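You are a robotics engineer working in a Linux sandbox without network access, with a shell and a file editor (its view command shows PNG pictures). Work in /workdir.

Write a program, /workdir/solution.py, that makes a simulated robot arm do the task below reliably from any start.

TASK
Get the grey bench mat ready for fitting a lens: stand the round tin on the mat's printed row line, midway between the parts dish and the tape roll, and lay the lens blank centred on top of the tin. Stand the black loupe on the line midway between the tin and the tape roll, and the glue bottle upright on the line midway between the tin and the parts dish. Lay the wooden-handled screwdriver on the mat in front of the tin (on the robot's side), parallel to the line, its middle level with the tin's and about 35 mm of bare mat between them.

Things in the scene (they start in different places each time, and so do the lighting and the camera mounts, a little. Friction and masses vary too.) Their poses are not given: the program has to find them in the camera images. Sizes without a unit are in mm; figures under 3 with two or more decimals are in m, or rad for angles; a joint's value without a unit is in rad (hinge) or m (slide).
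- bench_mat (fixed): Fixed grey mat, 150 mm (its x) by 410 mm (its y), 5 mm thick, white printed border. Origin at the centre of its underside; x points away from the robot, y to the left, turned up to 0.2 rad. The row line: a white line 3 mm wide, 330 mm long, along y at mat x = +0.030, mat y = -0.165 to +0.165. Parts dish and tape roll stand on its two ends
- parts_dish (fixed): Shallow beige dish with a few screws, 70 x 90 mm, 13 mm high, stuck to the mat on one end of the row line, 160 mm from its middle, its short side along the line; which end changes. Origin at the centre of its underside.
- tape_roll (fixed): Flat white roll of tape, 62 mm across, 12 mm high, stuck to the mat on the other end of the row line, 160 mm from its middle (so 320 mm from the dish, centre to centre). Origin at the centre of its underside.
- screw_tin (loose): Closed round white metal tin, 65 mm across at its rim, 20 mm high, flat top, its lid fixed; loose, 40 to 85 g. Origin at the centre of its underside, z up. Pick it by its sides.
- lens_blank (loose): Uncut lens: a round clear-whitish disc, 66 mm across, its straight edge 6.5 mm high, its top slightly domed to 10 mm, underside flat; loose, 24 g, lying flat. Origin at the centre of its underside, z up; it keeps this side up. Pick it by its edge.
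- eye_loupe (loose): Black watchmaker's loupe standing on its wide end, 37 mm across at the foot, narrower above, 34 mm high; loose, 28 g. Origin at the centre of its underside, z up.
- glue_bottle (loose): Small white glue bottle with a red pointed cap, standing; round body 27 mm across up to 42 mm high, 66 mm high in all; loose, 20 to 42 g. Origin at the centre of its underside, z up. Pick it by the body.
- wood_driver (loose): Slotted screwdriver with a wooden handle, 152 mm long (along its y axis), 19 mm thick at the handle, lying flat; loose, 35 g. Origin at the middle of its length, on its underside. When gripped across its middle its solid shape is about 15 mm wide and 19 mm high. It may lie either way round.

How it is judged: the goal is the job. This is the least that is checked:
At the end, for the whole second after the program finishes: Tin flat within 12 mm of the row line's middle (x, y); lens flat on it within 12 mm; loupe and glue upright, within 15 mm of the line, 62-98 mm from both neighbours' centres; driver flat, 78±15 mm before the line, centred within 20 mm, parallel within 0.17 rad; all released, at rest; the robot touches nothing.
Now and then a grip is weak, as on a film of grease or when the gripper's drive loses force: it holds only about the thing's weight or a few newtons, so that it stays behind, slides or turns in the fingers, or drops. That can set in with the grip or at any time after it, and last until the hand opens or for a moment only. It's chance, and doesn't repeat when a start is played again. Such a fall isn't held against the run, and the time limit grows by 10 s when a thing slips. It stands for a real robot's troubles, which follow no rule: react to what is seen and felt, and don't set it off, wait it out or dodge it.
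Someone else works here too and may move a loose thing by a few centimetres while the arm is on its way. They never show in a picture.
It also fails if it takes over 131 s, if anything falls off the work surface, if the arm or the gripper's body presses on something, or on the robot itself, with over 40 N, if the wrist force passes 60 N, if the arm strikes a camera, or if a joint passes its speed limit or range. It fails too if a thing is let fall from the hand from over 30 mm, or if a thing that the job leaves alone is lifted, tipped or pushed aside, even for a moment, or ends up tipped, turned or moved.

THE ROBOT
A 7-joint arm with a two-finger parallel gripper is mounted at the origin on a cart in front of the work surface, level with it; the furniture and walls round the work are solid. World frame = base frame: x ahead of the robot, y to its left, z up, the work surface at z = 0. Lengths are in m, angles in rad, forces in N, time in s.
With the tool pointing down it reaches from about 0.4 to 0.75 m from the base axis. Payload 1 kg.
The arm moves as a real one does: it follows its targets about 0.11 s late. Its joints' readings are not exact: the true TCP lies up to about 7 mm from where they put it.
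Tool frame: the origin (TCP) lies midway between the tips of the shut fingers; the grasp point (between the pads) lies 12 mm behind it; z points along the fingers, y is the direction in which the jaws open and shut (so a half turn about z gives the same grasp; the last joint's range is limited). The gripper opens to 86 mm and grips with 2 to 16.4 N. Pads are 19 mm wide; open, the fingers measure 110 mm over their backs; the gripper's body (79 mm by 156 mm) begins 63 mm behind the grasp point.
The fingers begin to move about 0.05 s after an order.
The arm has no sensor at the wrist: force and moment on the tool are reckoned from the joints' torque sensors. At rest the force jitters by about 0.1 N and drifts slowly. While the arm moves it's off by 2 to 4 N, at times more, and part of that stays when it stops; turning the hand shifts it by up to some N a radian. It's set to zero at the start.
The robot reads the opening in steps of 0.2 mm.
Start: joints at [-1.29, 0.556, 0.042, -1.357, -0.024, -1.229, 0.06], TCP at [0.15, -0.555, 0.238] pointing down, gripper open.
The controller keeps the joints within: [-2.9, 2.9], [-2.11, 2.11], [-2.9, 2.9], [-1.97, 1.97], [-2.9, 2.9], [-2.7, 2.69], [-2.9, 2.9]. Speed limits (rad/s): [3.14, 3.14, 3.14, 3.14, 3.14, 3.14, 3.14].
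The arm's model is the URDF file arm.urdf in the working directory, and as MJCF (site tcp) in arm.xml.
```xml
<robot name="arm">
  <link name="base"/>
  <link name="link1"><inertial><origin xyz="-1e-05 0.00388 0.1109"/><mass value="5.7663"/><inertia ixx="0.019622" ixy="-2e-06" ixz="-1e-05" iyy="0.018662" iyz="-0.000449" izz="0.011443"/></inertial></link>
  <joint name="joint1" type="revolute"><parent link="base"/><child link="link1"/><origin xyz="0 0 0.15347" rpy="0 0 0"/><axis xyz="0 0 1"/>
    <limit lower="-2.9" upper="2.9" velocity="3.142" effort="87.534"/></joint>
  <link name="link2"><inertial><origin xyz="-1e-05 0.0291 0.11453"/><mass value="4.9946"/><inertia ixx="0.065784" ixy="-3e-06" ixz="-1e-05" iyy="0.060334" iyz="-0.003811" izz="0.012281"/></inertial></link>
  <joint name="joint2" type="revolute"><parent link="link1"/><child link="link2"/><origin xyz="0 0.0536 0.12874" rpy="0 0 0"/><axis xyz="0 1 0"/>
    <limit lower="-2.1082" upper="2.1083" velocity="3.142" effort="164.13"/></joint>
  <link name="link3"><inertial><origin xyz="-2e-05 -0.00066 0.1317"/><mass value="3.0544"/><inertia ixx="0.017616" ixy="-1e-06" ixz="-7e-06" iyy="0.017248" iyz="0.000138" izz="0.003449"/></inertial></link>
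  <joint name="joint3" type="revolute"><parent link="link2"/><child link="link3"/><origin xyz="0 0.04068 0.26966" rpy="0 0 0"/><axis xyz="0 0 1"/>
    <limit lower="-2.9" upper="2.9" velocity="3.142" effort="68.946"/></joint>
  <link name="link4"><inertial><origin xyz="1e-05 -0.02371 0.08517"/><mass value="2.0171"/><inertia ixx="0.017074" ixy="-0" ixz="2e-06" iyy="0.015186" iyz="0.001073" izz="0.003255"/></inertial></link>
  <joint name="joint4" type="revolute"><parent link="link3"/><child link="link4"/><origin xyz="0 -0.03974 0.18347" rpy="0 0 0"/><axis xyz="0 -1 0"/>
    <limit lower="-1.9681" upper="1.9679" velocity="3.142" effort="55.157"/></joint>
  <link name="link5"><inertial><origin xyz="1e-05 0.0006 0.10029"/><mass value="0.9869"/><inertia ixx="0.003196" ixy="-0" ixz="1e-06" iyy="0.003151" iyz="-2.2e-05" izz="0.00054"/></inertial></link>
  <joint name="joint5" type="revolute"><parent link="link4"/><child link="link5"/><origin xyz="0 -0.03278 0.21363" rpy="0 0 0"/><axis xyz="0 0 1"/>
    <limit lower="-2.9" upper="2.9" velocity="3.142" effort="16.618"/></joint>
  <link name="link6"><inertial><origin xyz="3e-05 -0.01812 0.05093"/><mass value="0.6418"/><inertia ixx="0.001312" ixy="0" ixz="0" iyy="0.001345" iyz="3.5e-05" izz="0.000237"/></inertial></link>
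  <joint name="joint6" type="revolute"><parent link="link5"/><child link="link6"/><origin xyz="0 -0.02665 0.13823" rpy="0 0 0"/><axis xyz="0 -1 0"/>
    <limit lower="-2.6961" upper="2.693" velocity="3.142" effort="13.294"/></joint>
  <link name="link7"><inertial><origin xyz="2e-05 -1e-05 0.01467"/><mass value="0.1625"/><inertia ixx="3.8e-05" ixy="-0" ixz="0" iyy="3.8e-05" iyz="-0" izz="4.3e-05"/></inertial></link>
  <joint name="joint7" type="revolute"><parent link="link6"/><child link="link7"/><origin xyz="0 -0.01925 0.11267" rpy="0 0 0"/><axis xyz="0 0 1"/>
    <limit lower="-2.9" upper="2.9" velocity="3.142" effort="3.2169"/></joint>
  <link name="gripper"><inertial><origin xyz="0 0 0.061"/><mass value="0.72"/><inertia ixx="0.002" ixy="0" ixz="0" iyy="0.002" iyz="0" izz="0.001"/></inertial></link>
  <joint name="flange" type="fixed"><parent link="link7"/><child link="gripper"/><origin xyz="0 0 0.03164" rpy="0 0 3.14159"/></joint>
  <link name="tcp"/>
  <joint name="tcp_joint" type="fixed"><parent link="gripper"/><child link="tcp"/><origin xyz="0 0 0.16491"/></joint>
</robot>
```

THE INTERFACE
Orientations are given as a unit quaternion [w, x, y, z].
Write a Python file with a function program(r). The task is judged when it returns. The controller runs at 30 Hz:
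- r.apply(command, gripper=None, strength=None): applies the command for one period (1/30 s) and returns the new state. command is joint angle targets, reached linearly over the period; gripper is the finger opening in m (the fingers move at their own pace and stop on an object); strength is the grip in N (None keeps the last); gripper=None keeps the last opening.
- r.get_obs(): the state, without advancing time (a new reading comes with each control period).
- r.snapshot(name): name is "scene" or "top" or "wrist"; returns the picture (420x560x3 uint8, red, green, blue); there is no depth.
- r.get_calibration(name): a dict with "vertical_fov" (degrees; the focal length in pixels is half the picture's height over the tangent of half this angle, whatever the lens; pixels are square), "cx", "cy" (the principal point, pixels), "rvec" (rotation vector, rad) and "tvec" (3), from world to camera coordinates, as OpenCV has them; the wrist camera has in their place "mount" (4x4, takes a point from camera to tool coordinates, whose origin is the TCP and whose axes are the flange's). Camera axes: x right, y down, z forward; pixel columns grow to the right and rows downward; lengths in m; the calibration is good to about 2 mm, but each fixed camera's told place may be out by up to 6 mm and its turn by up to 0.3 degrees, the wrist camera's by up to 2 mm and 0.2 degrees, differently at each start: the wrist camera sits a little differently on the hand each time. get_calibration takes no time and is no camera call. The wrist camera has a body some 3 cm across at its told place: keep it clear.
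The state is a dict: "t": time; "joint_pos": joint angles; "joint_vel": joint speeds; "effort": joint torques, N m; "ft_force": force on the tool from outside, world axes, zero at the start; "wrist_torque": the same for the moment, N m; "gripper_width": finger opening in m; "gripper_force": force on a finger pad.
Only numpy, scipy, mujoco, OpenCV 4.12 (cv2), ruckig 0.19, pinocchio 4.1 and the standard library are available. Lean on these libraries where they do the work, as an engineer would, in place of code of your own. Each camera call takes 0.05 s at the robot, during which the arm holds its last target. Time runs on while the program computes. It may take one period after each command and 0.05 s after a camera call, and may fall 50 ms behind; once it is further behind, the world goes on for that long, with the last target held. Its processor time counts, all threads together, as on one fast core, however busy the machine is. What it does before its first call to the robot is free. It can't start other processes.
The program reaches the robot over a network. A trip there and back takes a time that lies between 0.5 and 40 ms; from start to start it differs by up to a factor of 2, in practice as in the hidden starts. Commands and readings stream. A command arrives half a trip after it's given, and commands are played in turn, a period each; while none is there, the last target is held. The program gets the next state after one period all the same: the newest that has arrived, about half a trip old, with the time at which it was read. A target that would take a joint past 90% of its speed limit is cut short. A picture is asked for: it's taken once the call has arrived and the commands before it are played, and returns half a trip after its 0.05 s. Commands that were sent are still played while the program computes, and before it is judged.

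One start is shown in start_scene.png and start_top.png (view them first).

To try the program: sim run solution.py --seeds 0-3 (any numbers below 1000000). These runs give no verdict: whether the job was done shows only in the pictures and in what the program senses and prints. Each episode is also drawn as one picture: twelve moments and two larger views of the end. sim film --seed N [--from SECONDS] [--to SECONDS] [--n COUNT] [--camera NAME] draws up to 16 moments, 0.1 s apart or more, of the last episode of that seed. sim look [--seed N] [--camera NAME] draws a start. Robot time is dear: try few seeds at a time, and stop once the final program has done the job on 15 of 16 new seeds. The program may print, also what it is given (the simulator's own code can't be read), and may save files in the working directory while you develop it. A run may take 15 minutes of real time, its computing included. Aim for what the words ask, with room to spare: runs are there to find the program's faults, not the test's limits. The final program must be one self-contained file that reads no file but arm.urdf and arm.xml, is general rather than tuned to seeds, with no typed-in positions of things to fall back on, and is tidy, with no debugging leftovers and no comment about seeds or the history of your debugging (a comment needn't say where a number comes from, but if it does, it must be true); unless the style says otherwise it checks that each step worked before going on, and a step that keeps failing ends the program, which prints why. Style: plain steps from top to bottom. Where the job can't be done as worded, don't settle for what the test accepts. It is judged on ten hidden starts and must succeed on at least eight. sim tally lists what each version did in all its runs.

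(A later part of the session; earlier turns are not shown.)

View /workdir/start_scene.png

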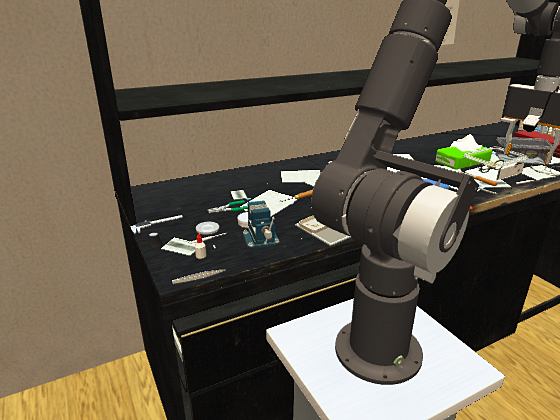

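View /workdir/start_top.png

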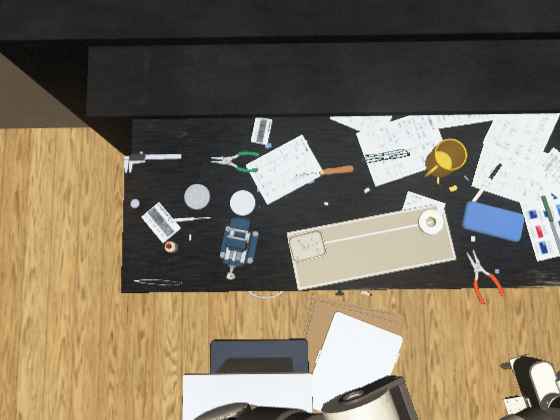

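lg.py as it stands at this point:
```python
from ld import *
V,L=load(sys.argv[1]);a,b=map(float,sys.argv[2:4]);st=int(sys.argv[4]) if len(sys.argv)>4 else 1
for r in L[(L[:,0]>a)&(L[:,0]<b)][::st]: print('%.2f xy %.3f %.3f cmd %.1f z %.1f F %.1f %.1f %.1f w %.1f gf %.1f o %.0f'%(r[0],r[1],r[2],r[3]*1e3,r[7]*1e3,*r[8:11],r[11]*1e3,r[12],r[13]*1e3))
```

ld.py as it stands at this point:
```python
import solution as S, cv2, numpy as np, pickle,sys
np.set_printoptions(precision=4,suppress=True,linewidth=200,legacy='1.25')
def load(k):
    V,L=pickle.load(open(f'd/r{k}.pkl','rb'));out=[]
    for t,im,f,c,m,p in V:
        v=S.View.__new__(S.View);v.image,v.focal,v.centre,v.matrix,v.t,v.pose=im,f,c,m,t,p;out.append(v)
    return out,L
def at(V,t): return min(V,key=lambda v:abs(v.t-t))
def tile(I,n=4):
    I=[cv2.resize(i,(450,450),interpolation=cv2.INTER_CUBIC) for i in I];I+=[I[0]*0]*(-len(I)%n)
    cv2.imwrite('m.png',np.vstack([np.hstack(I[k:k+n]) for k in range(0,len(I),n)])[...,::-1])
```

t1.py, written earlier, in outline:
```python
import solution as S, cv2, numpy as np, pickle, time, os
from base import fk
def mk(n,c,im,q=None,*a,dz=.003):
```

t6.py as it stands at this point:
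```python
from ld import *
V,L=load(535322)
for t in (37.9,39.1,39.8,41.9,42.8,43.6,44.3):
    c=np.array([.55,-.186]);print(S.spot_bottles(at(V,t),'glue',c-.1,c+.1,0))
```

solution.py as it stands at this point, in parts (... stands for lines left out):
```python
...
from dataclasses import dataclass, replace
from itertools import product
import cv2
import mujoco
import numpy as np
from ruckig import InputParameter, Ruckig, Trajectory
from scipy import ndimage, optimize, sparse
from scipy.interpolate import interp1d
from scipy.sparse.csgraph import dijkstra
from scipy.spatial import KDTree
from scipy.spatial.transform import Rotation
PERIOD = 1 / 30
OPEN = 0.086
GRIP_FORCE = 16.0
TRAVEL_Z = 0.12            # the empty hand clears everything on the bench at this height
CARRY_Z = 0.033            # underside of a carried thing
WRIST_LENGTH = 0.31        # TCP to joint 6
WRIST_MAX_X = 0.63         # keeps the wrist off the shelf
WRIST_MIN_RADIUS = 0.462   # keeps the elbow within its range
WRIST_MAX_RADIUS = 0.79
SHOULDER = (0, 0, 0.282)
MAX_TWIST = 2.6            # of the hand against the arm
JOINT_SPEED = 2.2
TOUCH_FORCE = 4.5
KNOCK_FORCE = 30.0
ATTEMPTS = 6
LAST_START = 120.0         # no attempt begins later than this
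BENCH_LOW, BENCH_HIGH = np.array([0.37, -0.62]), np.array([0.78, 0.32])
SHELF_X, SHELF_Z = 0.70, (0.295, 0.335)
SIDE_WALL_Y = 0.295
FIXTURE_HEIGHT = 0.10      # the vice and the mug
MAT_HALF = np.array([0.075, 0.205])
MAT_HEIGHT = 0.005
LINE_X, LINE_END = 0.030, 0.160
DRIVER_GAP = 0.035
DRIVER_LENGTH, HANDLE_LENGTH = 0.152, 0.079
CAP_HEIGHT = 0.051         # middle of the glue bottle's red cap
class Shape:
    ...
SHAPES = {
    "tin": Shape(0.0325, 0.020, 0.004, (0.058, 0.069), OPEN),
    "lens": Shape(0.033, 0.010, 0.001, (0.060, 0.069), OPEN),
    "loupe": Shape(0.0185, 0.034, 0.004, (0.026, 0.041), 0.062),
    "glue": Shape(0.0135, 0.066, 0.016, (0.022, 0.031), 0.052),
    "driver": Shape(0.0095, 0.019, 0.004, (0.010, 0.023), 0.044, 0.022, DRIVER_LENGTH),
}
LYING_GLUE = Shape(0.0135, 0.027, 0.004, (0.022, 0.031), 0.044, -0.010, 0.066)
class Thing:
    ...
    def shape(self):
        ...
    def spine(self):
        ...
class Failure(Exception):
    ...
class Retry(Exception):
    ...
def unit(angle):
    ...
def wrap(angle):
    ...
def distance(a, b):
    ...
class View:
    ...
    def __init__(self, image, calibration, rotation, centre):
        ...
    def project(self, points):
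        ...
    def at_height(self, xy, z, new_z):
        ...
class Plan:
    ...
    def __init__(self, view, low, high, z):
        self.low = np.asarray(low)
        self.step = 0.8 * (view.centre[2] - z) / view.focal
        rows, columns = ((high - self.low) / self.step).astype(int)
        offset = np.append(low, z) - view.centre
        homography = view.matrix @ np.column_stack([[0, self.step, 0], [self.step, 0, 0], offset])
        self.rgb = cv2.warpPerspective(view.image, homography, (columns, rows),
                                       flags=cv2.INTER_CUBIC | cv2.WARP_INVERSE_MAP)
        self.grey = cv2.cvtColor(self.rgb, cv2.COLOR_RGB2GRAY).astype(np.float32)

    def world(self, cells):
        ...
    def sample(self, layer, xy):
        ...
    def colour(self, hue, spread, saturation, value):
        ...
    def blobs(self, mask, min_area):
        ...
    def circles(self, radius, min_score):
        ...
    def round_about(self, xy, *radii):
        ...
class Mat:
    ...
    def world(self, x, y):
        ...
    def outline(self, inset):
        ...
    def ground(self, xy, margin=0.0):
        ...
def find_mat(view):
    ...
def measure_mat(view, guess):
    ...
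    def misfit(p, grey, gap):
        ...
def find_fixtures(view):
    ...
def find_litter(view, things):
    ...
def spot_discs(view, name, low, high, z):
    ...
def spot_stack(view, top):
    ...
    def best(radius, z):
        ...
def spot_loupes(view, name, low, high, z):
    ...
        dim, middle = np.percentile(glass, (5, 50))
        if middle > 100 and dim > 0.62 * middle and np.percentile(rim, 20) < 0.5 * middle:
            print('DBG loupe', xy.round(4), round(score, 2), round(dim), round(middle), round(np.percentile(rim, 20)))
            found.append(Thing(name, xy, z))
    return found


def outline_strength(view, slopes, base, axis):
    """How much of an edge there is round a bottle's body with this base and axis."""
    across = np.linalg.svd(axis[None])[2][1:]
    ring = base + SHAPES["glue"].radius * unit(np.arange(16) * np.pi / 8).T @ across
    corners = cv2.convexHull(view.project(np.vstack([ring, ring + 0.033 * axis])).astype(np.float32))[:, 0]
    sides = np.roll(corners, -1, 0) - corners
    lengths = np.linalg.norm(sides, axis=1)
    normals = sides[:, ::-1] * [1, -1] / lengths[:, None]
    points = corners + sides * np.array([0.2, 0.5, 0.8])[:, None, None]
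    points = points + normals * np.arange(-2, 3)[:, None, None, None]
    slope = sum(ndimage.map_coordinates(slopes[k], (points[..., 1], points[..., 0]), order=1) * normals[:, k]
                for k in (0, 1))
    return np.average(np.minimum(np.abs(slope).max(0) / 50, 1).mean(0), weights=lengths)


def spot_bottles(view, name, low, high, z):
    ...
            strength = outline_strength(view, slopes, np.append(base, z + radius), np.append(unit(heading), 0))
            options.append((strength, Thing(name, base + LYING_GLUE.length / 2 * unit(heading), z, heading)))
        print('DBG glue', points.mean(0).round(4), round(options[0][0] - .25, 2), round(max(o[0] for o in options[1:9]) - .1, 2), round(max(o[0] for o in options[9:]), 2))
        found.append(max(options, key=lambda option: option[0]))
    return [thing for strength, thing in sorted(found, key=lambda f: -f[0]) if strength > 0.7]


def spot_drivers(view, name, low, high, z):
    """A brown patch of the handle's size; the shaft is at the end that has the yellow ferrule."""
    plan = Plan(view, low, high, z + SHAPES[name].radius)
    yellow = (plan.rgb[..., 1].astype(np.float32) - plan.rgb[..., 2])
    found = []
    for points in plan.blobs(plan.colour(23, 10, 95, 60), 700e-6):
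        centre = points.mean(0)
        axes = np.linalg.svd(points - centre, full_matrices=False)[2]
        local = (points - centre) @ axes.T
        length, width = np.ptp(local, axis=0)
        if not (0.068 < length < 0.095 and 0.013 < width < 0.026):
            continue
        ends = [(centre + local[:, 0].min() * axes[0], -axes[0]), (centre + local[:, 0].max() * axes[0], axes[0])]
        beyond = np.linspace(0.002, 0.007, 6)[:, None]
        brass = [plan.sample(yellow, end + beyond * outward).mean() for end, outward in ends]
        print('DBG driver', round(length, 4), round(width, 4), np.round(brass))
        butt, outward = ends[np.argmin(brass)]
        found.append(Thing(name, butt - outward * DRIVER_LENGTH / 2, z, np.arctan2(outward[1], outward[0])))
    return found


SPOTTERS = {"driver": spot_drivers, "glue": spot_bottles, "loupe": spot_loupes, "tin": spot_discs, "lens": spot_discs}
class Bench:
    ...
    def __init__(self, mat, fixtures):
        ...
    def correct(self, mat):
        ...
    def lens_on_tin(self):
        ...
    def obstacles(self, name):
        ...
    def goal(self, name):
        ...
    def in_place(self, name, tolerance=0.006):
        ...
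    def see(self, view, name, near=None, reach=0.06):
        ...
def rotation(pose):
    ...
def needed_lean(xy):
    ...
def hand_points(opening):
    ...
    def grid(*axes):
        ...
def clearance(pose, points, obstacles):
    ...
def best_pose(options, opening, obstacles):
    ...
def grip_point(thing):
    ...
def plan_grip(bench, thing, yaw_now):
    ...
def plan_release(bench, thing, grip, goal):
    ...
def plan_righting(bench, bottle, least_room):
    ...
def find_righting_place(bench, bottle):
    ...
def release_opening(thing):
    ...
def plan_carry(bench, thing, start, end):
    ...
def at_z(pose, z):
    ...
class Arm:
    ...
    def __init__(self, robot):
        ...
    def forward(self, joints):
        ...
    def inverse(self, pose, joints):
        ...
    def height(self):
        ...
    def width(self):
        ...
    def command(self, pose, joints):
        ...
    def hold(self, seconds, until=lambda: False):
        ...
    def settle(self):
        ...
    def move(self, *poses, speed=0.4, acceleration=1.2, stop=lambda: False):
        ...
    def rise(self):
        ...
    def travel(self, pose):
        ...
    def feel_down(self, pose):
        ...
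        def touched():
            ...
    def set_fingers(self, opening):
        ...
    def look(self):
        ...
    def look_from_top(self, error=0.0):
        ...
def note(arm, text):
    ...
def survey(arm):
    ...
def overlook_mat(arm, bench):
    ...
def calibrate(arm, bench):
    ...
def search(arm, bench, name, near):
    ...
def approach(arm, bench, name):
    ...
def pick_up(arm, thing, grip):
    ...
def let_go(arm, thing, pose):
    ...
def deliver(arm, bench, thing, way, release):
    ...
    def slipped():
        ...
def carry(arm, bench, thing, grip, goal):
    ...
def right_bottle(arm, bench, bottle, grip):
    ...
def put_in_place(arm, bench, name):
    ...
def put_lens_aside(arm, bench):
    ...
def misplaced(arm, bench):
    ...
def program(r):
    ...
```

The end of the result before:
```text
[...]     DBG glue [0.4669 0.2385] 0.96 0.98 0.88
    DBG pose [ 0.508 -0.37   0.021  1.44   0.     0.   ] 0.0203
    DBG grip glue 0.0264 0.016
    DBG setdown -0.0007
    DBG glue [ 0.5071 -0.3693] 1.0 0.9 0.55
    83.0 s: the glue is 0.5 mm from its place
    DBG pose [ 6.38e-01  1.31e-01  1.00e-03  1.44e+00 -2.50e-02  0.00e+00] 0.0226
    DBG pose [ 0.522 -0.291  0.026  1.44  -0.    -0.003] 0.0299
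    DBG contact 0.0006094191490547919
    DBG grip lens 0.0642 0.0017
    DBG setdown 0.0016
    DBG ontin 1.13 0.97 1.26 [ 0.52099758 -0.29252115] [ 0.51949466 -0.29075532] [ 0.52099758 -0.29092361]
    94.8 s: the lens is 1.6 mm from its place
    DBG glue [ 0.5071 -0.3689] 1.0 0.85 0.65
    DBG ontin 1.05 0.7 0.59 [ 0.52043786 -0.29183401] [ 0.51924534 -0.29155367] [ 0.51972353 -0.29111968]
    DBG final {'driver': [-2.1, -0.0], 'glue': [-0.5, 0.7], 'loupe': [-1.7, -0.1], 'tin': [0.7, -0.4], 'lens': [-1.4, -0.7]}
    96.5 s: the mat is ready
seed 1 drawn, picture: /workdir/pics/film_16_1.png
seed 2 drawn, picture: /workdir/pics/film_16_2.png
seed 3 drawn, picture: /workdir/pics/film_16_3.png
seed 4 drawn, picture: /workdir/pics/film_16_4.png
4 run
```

```bash
cd /workdir; python3 lg.py 535169 19.6 23.5 3; cat > t7.py <<'E'
from ld import *
I=[]
for k,ts,c in((535322,(45.5,47,58.8,59.8,60.5),(.575,-.13)),(536987,(47.2,49),(.588,.08)),(536987,(56.5,58.3,71),(.47,.22)),(536289,(37.3,91.6),(.516,-.32))):
  V,L=load(k)
  for t in ts:
    v=at(V,t);u=v.project(np.r_[c,.02]).astype(int);im=cv2.copyMakeBorder(v.image,80,80,80,80,0);I.append(im[u[1]:u[1]+160,u[0]:u[0]+160])
tile(I)
E
python3 t7.py; sim film --seed 4 --from 58 --to 71 --n 12 --camera scene
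```

View /workdir/m.png

```text
19.63 xy 0.603 -0.003 cmd 5.5 z 8.7 F -0.7 0.2 0.8 w 62.0 gf 0.0 o 62
19.73 xy 0.603 -0.003 cmd 4.1 z 5.8 F 0.8 -0.9 -0.0 w 62.0 gf 0.0 o 62
19.83 xy 0.603 -0.003 cmd 4.0 z 4.0 F 0.7 0.1 -0.0 w 62.0 gf 0.0 o 62
19.93 xy 0.603 -0.003 cmd 4.0 z 4.0 F 1.0 0.4 -0.2 w 62.0 gf 0.0 o 62
20.03 xy 0.603 -0.003 cmd 4.0 z 3.9 F 0.6 0.5 -0.6 w 62.0 gf 0.0 o 0
20.13 xy 0.603 -0.003 cmd 4.0 z 4.0 F 0.2 0.3 -0.9 w 54.6 gf 0.0 o 0
20.23 xy 0.603 -0.003 cmd 4.0 z 3.9 F 0.1 0.5 -1.1 w 37.9 gf 0.0 o 0
20.33 xy 0.603 -0.003 cmd 4.0 z 3.9 F 0.1 0.2 -1.3 w 33.8 gf 15.7 o 0
20.43 xy 0.603 -0.003 cmd 5.1 z 4.0 F 0.2 0.3 2.7 w 33.8 gf 16.2 o 0
20.53 xy 0.603 -0.003 cmd 11.9 z 5.4 F 0.0 -0.7 6.7 w 33.1 gf 16.4 o 0
20.63 xy 0.603 -0.003 cmd 23.5 z 6.7 F 1.8 -0.1 2.8 w 32.6 gf 16.1 o 0
20.73 xy 0.603 -0.003 cmd 30.7 z 17.5 F -1.3 -0.8 2.4 w 28.6 gf 16.1 o 0
20.83 xy 0.603 -0.003 cmd 30.7 z 28.3 F -0.9 -1.2 4.3 w 24.3 gf 16.1 o 0
20.93 xy 0.603 -0.003 cmd 30.7 z 29.7 F 0.3 -0.6 3.9 w 23.7 gf 16.2 o 0
21.03 xy 0.603 -0.003 cmd 30.7 z 29.7 F 0.6 -0.3 3.2 w 23.7 gf 16.2 o 0
21.13 xy 0.603 -0.003 cmd 30.7 z 29.8 F 0.4 -0.1 2.9 w 23.7 gf 16.1 o 0
21.23 xy 0.603 -0.003 cmd 30.7 z 29.9 F -0.2 -0.1 2.9 w 23.5 gf 16.1 o 0
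21.33 xy 0.603 -0.003 cmd 30.7 z 29.9 F -0.2 -0.1 2.8 w 23.5 gf 16.1 o 0
21.43 xy 0.603 -0.003 cmd 30.3 z 30.0 F 0.0 -0.1 2.4 w 23.5 gf 16.1 o 0
21.53 xy 0.603 -0.003 cmd 28.0 z 30.5 F -0.5 -0.5 4.5 w 23.0 gf 16.2 o 0
21.63 xy 0.603 -0.003 cmd 25.0 z 30.5 F -1.1 -0.8 5.5 w 23.0 gf 16.3 o 0
21.73 xy 0.603 -0.003 cmd 22.0 z 30.5 F -2.4 -0.2 6.6 w 23.0 gf 16.3 o 0
21.83 xy 0.603 -0.003 cmd 19.0 z 29.7 F -1.0 -2.2 6.8 w 23.3 gf 16.4 o 0
21.93 xy 0.603 -0.003 cmd 16.0 z 27.1 F -0.4 -3.2 8.4 w 24.5 gf 16.5 o 0
22.03 xy 0.603 -0.003 cmd 13.0 z 24.4 F -1.1 -2.6 8.1 w 25.7 gf 16.5 o 0
22.13 xy 0.603 -0.003 cmd 10.0 z 21.5 F -0.3 -1.2 9.4 w 26.7 gf 16.5 o 0
22.23 xy 0.603 -0.003 cmd 7.0 z 18.7 F -0.4 -1.5 9.1 w 27.7 gf 16.5 o 0
22.33 xy 0.603 -0.003 cmd 4.0 z 15.8 F -0.4 -2.2 8.2 w 28.9 gf 16.5 o 0
22.43 xy 0.603 -0.003 cmd 1.1 z 12.9 F -1.3 -3.4 8.0 w 29.9 gf 16.5 o 0
22.53 xy 0.603 -0.003 cmd -0.8 z 10.0 F -0.4 -2.6 8.0 w 30.9 gf 16.5 o 0
22.63 xy 0.603 -0.003 cmd -1.0 z 7.9 F -0.7 -2.6 8.1 w 31.6 gf 16.5 o 0
22.73 xy 0.603 -0.003 cmd -1.0 z 7.5 F -0.6 -2.1 8.7 w 31.8 gf 16.5 o 0
22.83 xy 0.603 -0.003 cmd -1.0 z 7.5 F -0.7 -2.1 8.6 w 31.8 gf 16.5 o 0
22.93 xy 0.603 -0.003 cmd -1.0 z 6.4 F 0.7 -0.6 1.6 w 34.8 gf 0.0 o 53
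23.03 xy 0.603 -0.003 cmd -1.0 z 3.4 F 0.6 0.4 1.0 w 48.7 gf 0.0 o 53
23.13 xy 0.603 -0.003 cmd -1.0 z 1.7 F 0.2 -1.2 1.2 w 52.6 gf 0.0 o 53
23.23 xy 0.603 -0.003 cmd -1.0 z 0.8 F 0.5 -0.9 1.9 w 52.9 gf 0.6 o 53
23.33 xy 0.603 -0.003 cmd 0.6 z 0.7 F 0.3 1.1 3.6 w 53.1 gf 1.4 o 53
23.43 xy 0.603 -0.003 cmd 11.1 z 0.7 F 0.4 0.2 3.1 w 53.1 gf 1.3 o 53
picture: /workdir/pics/part_0_4.png
```

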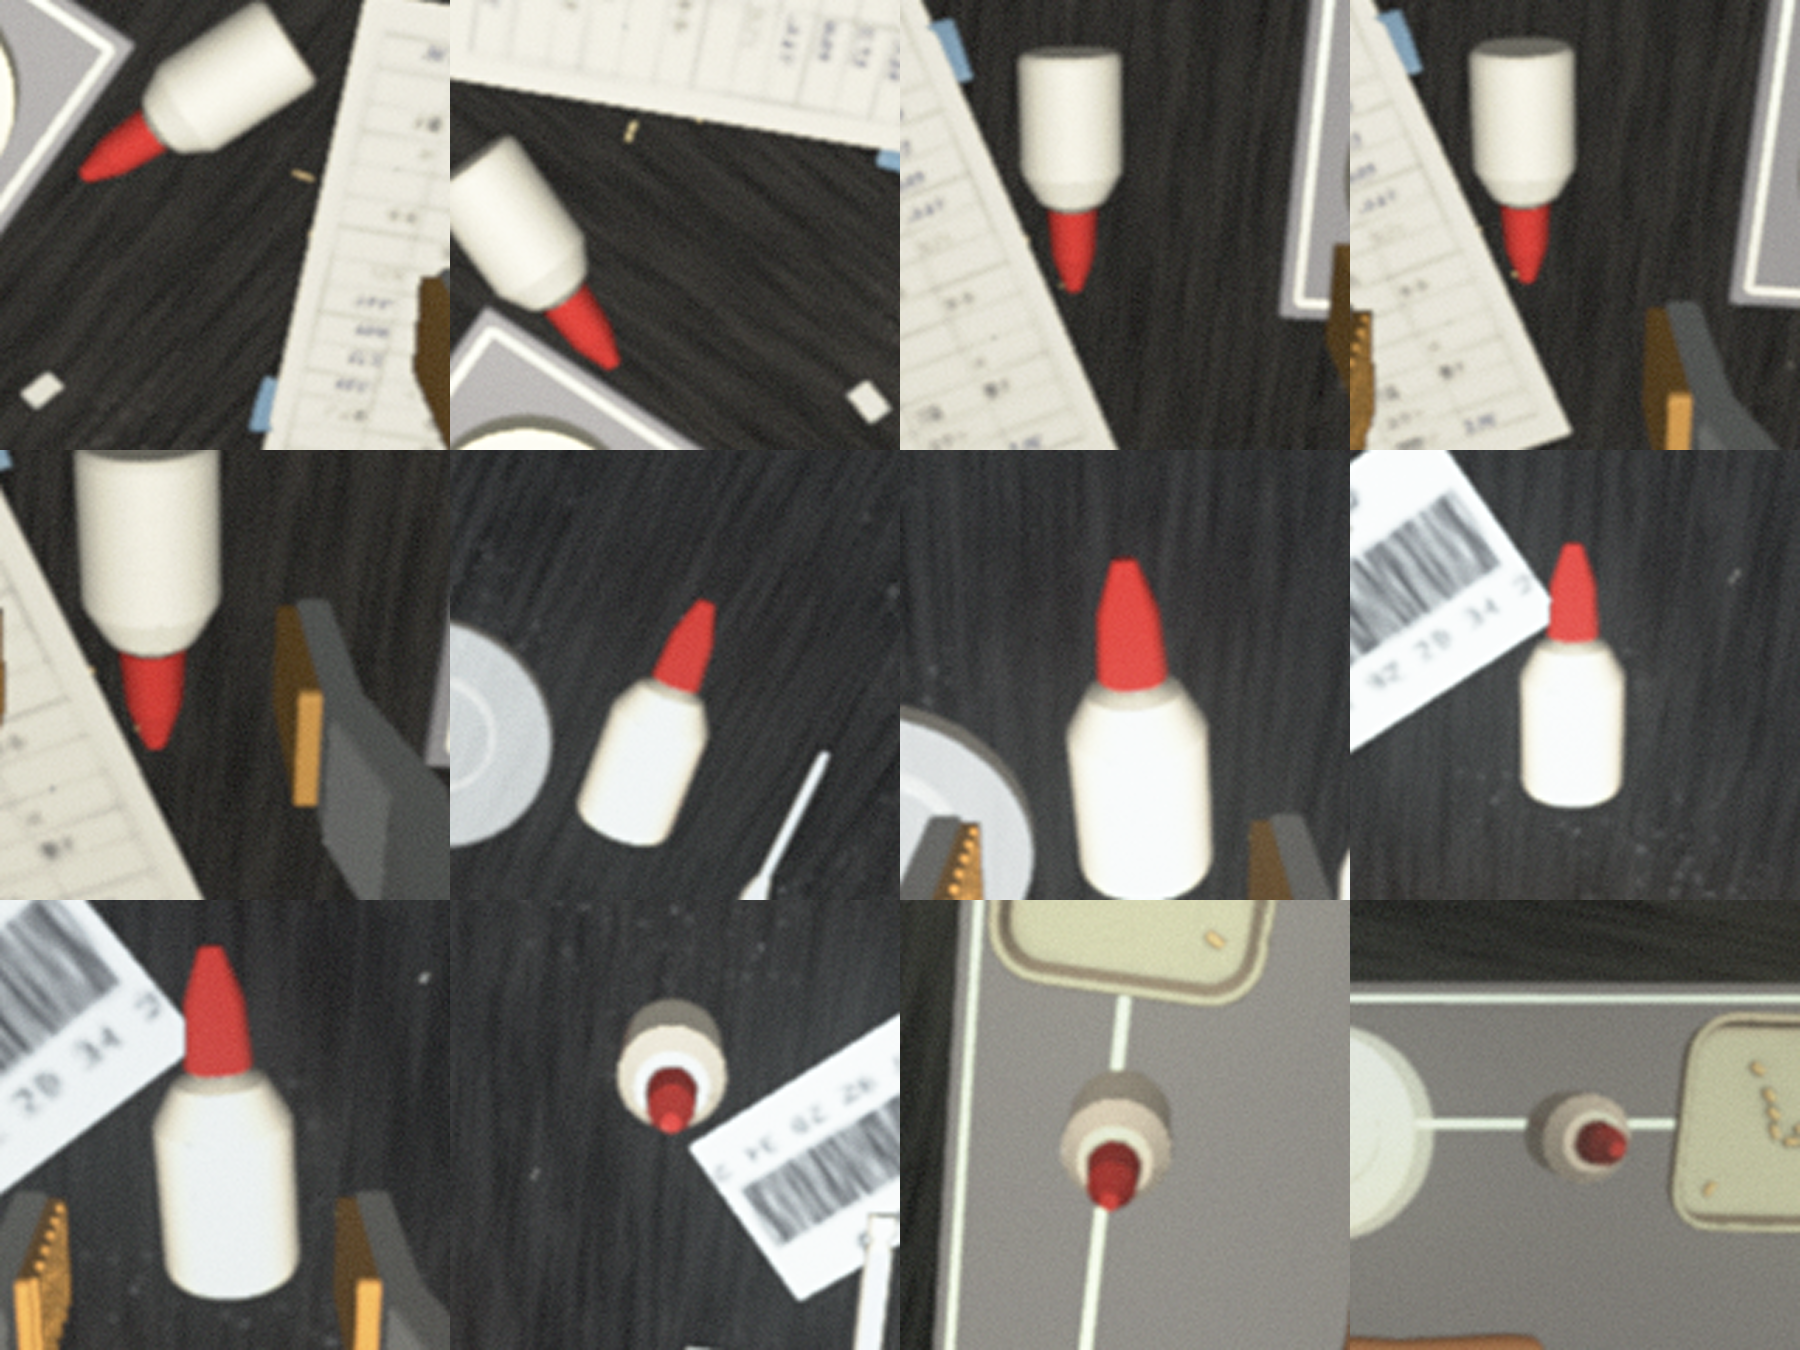

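```bash
cd /workdir; python3 - <<'E'
s=open('solution.py').read()
def rep(a,b):
    global s
    assert s.count(a)==1,(s.count(a),a)
    s=s.replace(a,b)
def cut(a,b,new):
    global s
    i=s.index(a);j=s.index(b,i);s=s[:i]+new+s[j:]
cut("def outline_strength(","def spot_drivers(",'''def silhouette(view, plan, base, axis, profile):
    """Outline on the plan of a turned shape, given as (distance along the axis, radius) pairs."""
    ring = unit(np.arange(16) * np.pi / 8).T @ np.linalg.svd(axis[None])[2][1:]
    points = np.vstack([base + along * axis + radius * ring for along, radius in profile])
    return cv2.convexHull(view.at_height(points[:, :2], points[:, 2:], plan.z).astype(np.float32))[:, 0]


def edge_strength(plan, corners):
    """The share of a polygon that lies on edges of the picture."""
    sides = np.roll(corners, -1, 0) - corners
    lengths = np.linalg.norm(sides, axis=1)
    across = plan.step * sides[:, ::-1] * [1, -1] / lengths[:, None]
    points = corners + sides * np.array([0.2, 0.5, 0.8])[:, None, None]
    levels = plan.sample(plan.grey, points + across * np.arange(-3, 4)[:, None, None, None])
    contrast = np.abs(levels[2:] - levels[:-2]).max(0)
    return np.average(np.minimum(contrast / 22, 1).mean(0), weights=lengths)


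def spot_bottles(view, name, low, high, z):
    """A small red patch; its shape and the body's outline tell whether the bottle stands, leans or lies."""
    plan = Plan(view, low, high, z + CAP_HEIGHT)
    # Each posture: the axis, the height of the base's centre, a head start in score, the heading.
    postures = [(np.array([0, 0, 1.0]), z, 0.12, None)]
    postures += [(np.r_[0.2 * unit(a), 0.98], z + 0.002, 0.04, None) for a in np.arange(8) * np.pi / 4]
    postures += [(np.r_[unit(a), 0], z + LYING_GLUE.radius, 0, a) for a in np.arange(-np.pi, np.pi, 0.08)]
    found = []
    for points in plan.blobs(plan.colour(358, 12, 125, 60), 50e-6):
        if np.ptp(points, axis=0).max() > 0.032:
            continue
        cap, spread, options = points.mean(0), np.cov(points.T), []
        for axis, base_z, head_start, heading in postures:
            cap_z = base_z + CAP_HEIGHT * axis[2]
            base = np.r_[view.at_height(cap, plan.z, cap_z), cap_z] - CAP_HEIGHT * axis
            m = cv2.moments(1000 * silhouette(view, plan, base, axis, CAP_PROFILE))
            base[:2] += cap - np.array([m["m10"], m["m01"]]) / m["m00"] / 1000
            expected = np.array([[m["mu20"], m["mu11"]], [m["mu11"], m["mu02"]]]) / m["m00"] / 1000 ** 2
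            unlike = np.linalg.norm(expected - spread) / np.linalg.norm(spread)
            edges = edge_strength(plan, silhouette(view, plan, base, axis, BODY_PROFILE))
            middle = base[:2] + SHAPES[name].height / 2 * axis[:2]
            options.append((edges - 0.5 * unlike + head_start, Thing(name, middle, z, heading)))
        print('DBG glue', cap.round(4), round(options[0][0], 2), round(max(o[0] for o in options[1:9]), 2), round(max(o[0] for o in options[9:]), 2))
        found.append(max(options, key=lambda option: option[0]))
    return [thing for score, thing in sorted(found, key=lambda f: -f[0]) if score > 0.5]


''')
rep("        self.low = np.asarray(low)\n","        self.low, self.z = np.asarray(low), z\n")
rep("red cap\n","red cap\nBODY_PROFILE = ((0, 0.0135), (0.034, 0.0135), (0.042, 0.009))\nCAP_PROFILE = ((0.043, 0.0065), (0.054, 0.0058), (0.066, 0.0023))\n")
open('solution.py','w').write(s)
E
cat > t6.py <<'E'
from ld import *
import glob,time
for f in sorted(glob.glob('d/r53*.pkl'))+['d/r960018.pkl']:
  V,L=load(f[3:-4]);print(f)
  for v in V[1:]:
    c=v.pose[:2];S.print=lambda *a:print('%5.1f'%v.t,*a,end=' ')
    r=S.spot_bottles(v,'glue',c-.1,c+.1,0 if c[0]>.56 or c[1]>-.1 else .005)
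    if r:print(r[0].xy,r[0].heading and round(r[0].heading,2))
from t1 import tops
for v in tops():
    S.print=lambda *a:print(*a[2:],end=' ');t=time.process_time();print(len(S.spot_bottles(v,'glue',S.BENCH_LOW,S.BENCH_HIGH,0)),end=' | ')
print(time.process_time()-t)
E
python3 t6.py
```

View /workdir/pics/part_0_4.png

```text
d/r535169.pkl
 49.2 DBG glue [0.5836 0.2637] 1.03 0.49 0.17 [0.5833 0.2645] None
 49.9 DBG glue [0.5841 0.2632] 1.03 0.52 0.26 [0.5839 0.2638] None
 57.6 DBG glue [ 0.5644 -0.0759] 0.99 0.6 0.56 [ 0.5644 -0.0755] None
 58.4 DBG glue [ 0.5647 -0.0769] 1.02 0.5 0.27 [ 0.5647 -0.0761] None
 59.1 DBG glue [ 0.565 -0.077] 1.01 0.47 0.35 [ 0.5649 -0.0764] None
 65.3 DBG glue [ 0.5915 -0.1337] 0.95 0.57 0.32 [ 0.5915 -0.1332] None
 66.5 DBG glue [ 0.5925 -0.1349] 1.0 0.62 0.12 [ 0.5931 -0.1343] None
 67.2 DBG glue [ 0.5923 -0.1347] 1.01 0.62 0.25 [ 0.5927 -0.1342] None
 76.2 DBG glue [ 0.4794 -0.3887] 0.9 0.39 0.1 [ 0.4795 -0.388 ] None
 88.7 DBG glue [ 0.4788 -0.3886] 0.8 0.4 -0.22 [ 0.478  -0.3887] None
 90.1 DBG glue [ 0.4757 -0.3895] 0.69 0.56 -0.13 [ 0.4752 -0.3903] None
d/r535322.pkl
 28.8 DBG glue [0.4635 0.1826] 1.04 0.58 0.12 [0.4627 0.1824] None
 29.5 DBG glue [0.4632 0.1826] 1.03 0.6 0.33 [0.4626 0.1825] None
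 36.9 DBG glue [ 0.5916 -0.0197] 0.97 0.68 -0.33 [ 0.5912 -0.02  ] None
 38.4 DBG glue [ 0.5924 -0.0209] 1.02 0.67 0.01 [ 0.593  -0.0214] None
 39.1 DBG glue [ 0.593 -0.021] 1.01 0.66 0.17 [ 0.5934 -0.0214] None
 45.5 DBG glue [ 0.533  -0.1179] 0.39 0.37 0.88 [ 0.5449 -0.1113] -1.86
 47.0 DBG glue [ 0.5488 -0.1202] 0.34 0.45 0.85 [ 0.5452 -0.1103] -1.86
 48.2 DBG glue [ 0.5439 -0.1174] 0.42 0.6 0.8 [ 0.5448 -0.1103] -1.86
 49.1 DBG glue [ 0.5444 -0.1115] 0.59 0.41 0.65 [ 0.5447 -0.1096] -1.86
 58.8 DBG glue [ 0.5896 -0.1337] 0.45 0.56 0.83 [ 0.5906 -0.1405] 1.66
 59.6 DBG glue [ 0.5895 -0.1376] 0.59 0.54 0.73 [ 0.59   -0.1409] 1.66
 60.5 DBG glue [ 0.5901 -0.1436] 0.35 0.43 0.41  61.4 DBG glue [ 0.59   -0.1367] 0.6 0.55 0.73 [ 0.5905 -0.1402] 1.66
 62.0 DBG glue [ 0.5897 -0.1371] 0.58 0.55 0.71 [ 0.5902 -0.1403] 1.66
 62.9 DBG glue [ 0.5898 -0.1434] 0.37 0.41 0.44  63.8 DBG glue [ 0.59   -0.1368] 0.58 0.54 0.71 [ 0.5905 -0.1403] 1.66
 64.3 DBG glue [ 0.5898 -0.137 ] 0.6 0.54 0.73 [ 0.5903 -0.1403] 1.66
 65.2 DBG glue [ 0.5897 -0.1435] 0.37 0.43 0.42  66.1 DBG glue [ 0.5899 -0.1369] 0.57 0.55 0.73 [ 0.5904 -0.1404] 1.66
 66.7 DBG glue [ 0.5897 -0.1371] 0.6 0.54 0.71 [ 0.5902 -0.1404] 1.66
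 67.6 DBG glue [ 0.5897 -0.1435] 0.37 0.43 0.41  68.5 DBG glue [ 0.5899 -0.1369] 0.58 0.55 0.71 [ 0.5905 -0.1404] 1.66
 69.1 DBG glue [ 0.5897 -0.1371] 0.56 0.54 0.73 [ 0.5902 -0.1404] 1.66
 70.0 DBG glue [ 0.5897 -0.1435] 0.35 0.42 0.41  70.9 DBG glue [ 0.5898 -0.137 ] 0.58 0.55 0.73 [ 0.5904 -0.1404] 1.66
 71.4 DBG glue [ 0.5897 -0.1371] 0.59 0.55 0.72 [ 0.5903 -0.1403] 1.66
 72.3 DBG glue [ 0.5897 -0.1435] 0.37 0.43 0.43  73.2 DBG glue [ 0.5899 -0.1367] 0.56 0.56 0.73 [ 0.5905 -0.1402] 1.66
 73.8 DBG glue [ 0.5898 -0.1371] 0.59 0.55 0.72 [ 0.5903 -0.1404] 1.66
 74.7 DBG glue [ 0.5897 -0.1435] 0.37 0.4 0.43  75.6 DBG glue [ 0.5899 -0.1367] 0.58 0.56 0.71 [ 0.5904 -0.1403] 1.66
 76.2 DBG glue [ 0.5898 -0.137 ] 0.6 0.56 0.72 [ 0.5903 -0.1403] 1.66
 77.0 DBG glue [ 0.5902 -0.1434] 0.37 0.4 0.41 d/r536289.pkl
 26.8 DBG glue [0.6048 0.1271] 1.04 0.59 0.02 [0.6043 0.1277] None
 27.5 DBG glue [0.6048 0.1275] 1.04 0.62 0.23 [0.6044 0.128 ] None
 37.3 DBG glue [ 0.5192 -0.3191] 0.71 0.42 0.07 [ 0.519  -0.3183] None
 49.0 DBG glue [ 0.5188 -0.3197] 0.56 0.44 -0.34 [ 0.5181 -0.32  ] None
 61.0 DBG glue [ 0.5193 -0.3196] 0.54 0.31 -0.58 [ 0.5188 -0.3199] None
 62.5 DBG glue [ 0.5146 -0.32  ] 0.48 0.41 -0.76  64.5 DBG glue [ 0.5117 -0.3239] 0.31 0.23 0.23  71.8 DBG glue [ 0.5154 -0.3192] 0.73 0.45 -0.1 [ 0.5151 -0.3183] None
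 73.2 DBG glue [ 0.5151 -0.3208] 0.38 0.43 0.23  80.3 DBG glue [ 0.5149 -0.3227] 0.74 0.49 0.48 [ 0.5149 -0.3227] None
 81.7 DBG glue [ 0.5153 -0.3192] 0.76 0.44 0.02 [ 0.515  -0.3184] None
 82.7 DBG glue [ 0.5157 -0.3176] 0.54 0.25 0.28 [ 0.5157 -0.3178] None
 90.4 DBG glue [ 0.5175 -0.3195] 0.47 0.25 -0.42  91.6 DBG glue [ 0.5146 -0.3199] 0.47 0.42 -0.74 d/r536987.pkl
 39.8 DBG glue [0.5963 0.2569] 1.03 0.49 0.05 [0.5959 0.2576] None
 40.5 DBG glue [0.5968 0.256 ] 1.02 0.54 0.15 [0.5964 0.2565] None
 47.2 DBG glue [0.5918 0.0653] 0.2 0.16 0.9 [0.5859 0.0926] -1.46
 48.1 DBG glue [0.5887 0.0625] 0.2 0.18 0.89 [0.5858 0.0923] -1.46
 49.0 DBG glue [0.5882 0.0576] 0.26 0.17 0.88 [0.5857 0.0926] -1.46
 56.5 DBG glue [0.4736 0.1901] 0.23 0.2 0.91 [0.4708 0.2201] -1.46
 57.4 DBG glue [0.4731 0.1931] 0.23 0.17 0.9 [0.4712 0.2196] -1.46
 58.3 DBG glue [0.4728 0.1903] 0.25 0.25 0.9 [0.4707 0.2197] -1.46
 71.0 DBG glue [0.4667 0.2386] 1.0 0.75 0.13 [0.4668 0.2378] None
 71.6 DBG glue [0.4668 0.2385] 1.01 0.73 0.1 [0.4667 0.2377] None
 72.3 DBG glue [0.4669 0.2385] 0.97 0.74 0.14 [0.4669 0.2379] None
 83.0 DBG glue [ 0.5071 -0.3693] 0.88 0.51 -0.09 [ 0.507  -0.3701] None
 94.8 DBG glue [ 0.5075 -0.3706] 0.84 0.56 0.5 [ 0.5076 -0.3706] None
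 96.5 DBG glue [ 0.507  -0.3689] 0.83 0.63 -0.45 [ 0.5065 -0.3697] None
d/r960018.pkl
 17.2 DBG glue [0.6029 0.0011] 0.98 0.64 0.25 [0.6025 0.0015] None
 17.9 DBG glue [0.6028 0.0021] 0.96 0.48 0.45 [0.6027 0.0022] None
 27.1 DBG glue [ 0.5102 -0.222 ] 0.14 0.33 -0.46  57.2 DBG glue [ 0.5097 -0.222 ] 0.6 0.39 0.4 [ 0.5097 -0.222 ] None
 69.0 DBG glue [ 0.5098 -0.2218] 0.64 0.42 0.44 [ 0.5098 -0.2219] None
 70.4 DBG glue [ 0.5093 -0.2243] 0.3 0.06 -1.17 0.83 0.8 -0.92 1 | 0.84 0.82 -0.83 1 | 0.96 0.83 0.2 1 | 0.93 0.86 -0.24 1 | 0.97 0.86 -0.04 1 | 0.84 0.81 -0.46 1 | 0.97 0.83 0.19 1 | 0.74 0.73 -0.92 1 | 0.67 0.66 -1.21 1 | 0.83 0.77 -0.7 1 | 0.88 0.84 -0.76 1 | 0.78 0.78 -0.91 1 | 0.87 0.85 -0.64 1 | 0.65 0.66 -1.21 1 | 0.93 0.88 -0.17 1 | 0.98 0.87 0.03 1 | 0.94 0.83 0.07 1 | 0.85 0.8 -0.22 1 | 1.0 0.87 0.07 1 | 0.9 0.85 -0.38 1 | 0.9 0.88 -0.66 1 | 0.84 0.78 -0.76 1 | 0.79 0.78 -0.99 1 | 0.92 0.85 -0.15 1 | 0.66 0.68 -1.22 1 | 0.64 0.63 -1.33 1 | 0.8 0.76 -0.81 1 | 0.99 0.87 0.11 1 | 0.9 0.85 -0.66 1 | 0.91 0.86 -0.58 1 | 0.95 0.86 -0.44 1 | 0.69 0.69 -1.12 1 | 1.01 0.89 0.1 1 | 1.0 0.87 0.16 1 | 0.81 0.79 -0.41 1 | 0.58 0.58 -1.51 1 | 0.81 0.82 -0.46 1 | 0.82 0.8 -0.88 1 | 0.97 0.85 0.12 1 | 0.99 0.89 -0.45 1 | 0.029599691999999678
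```

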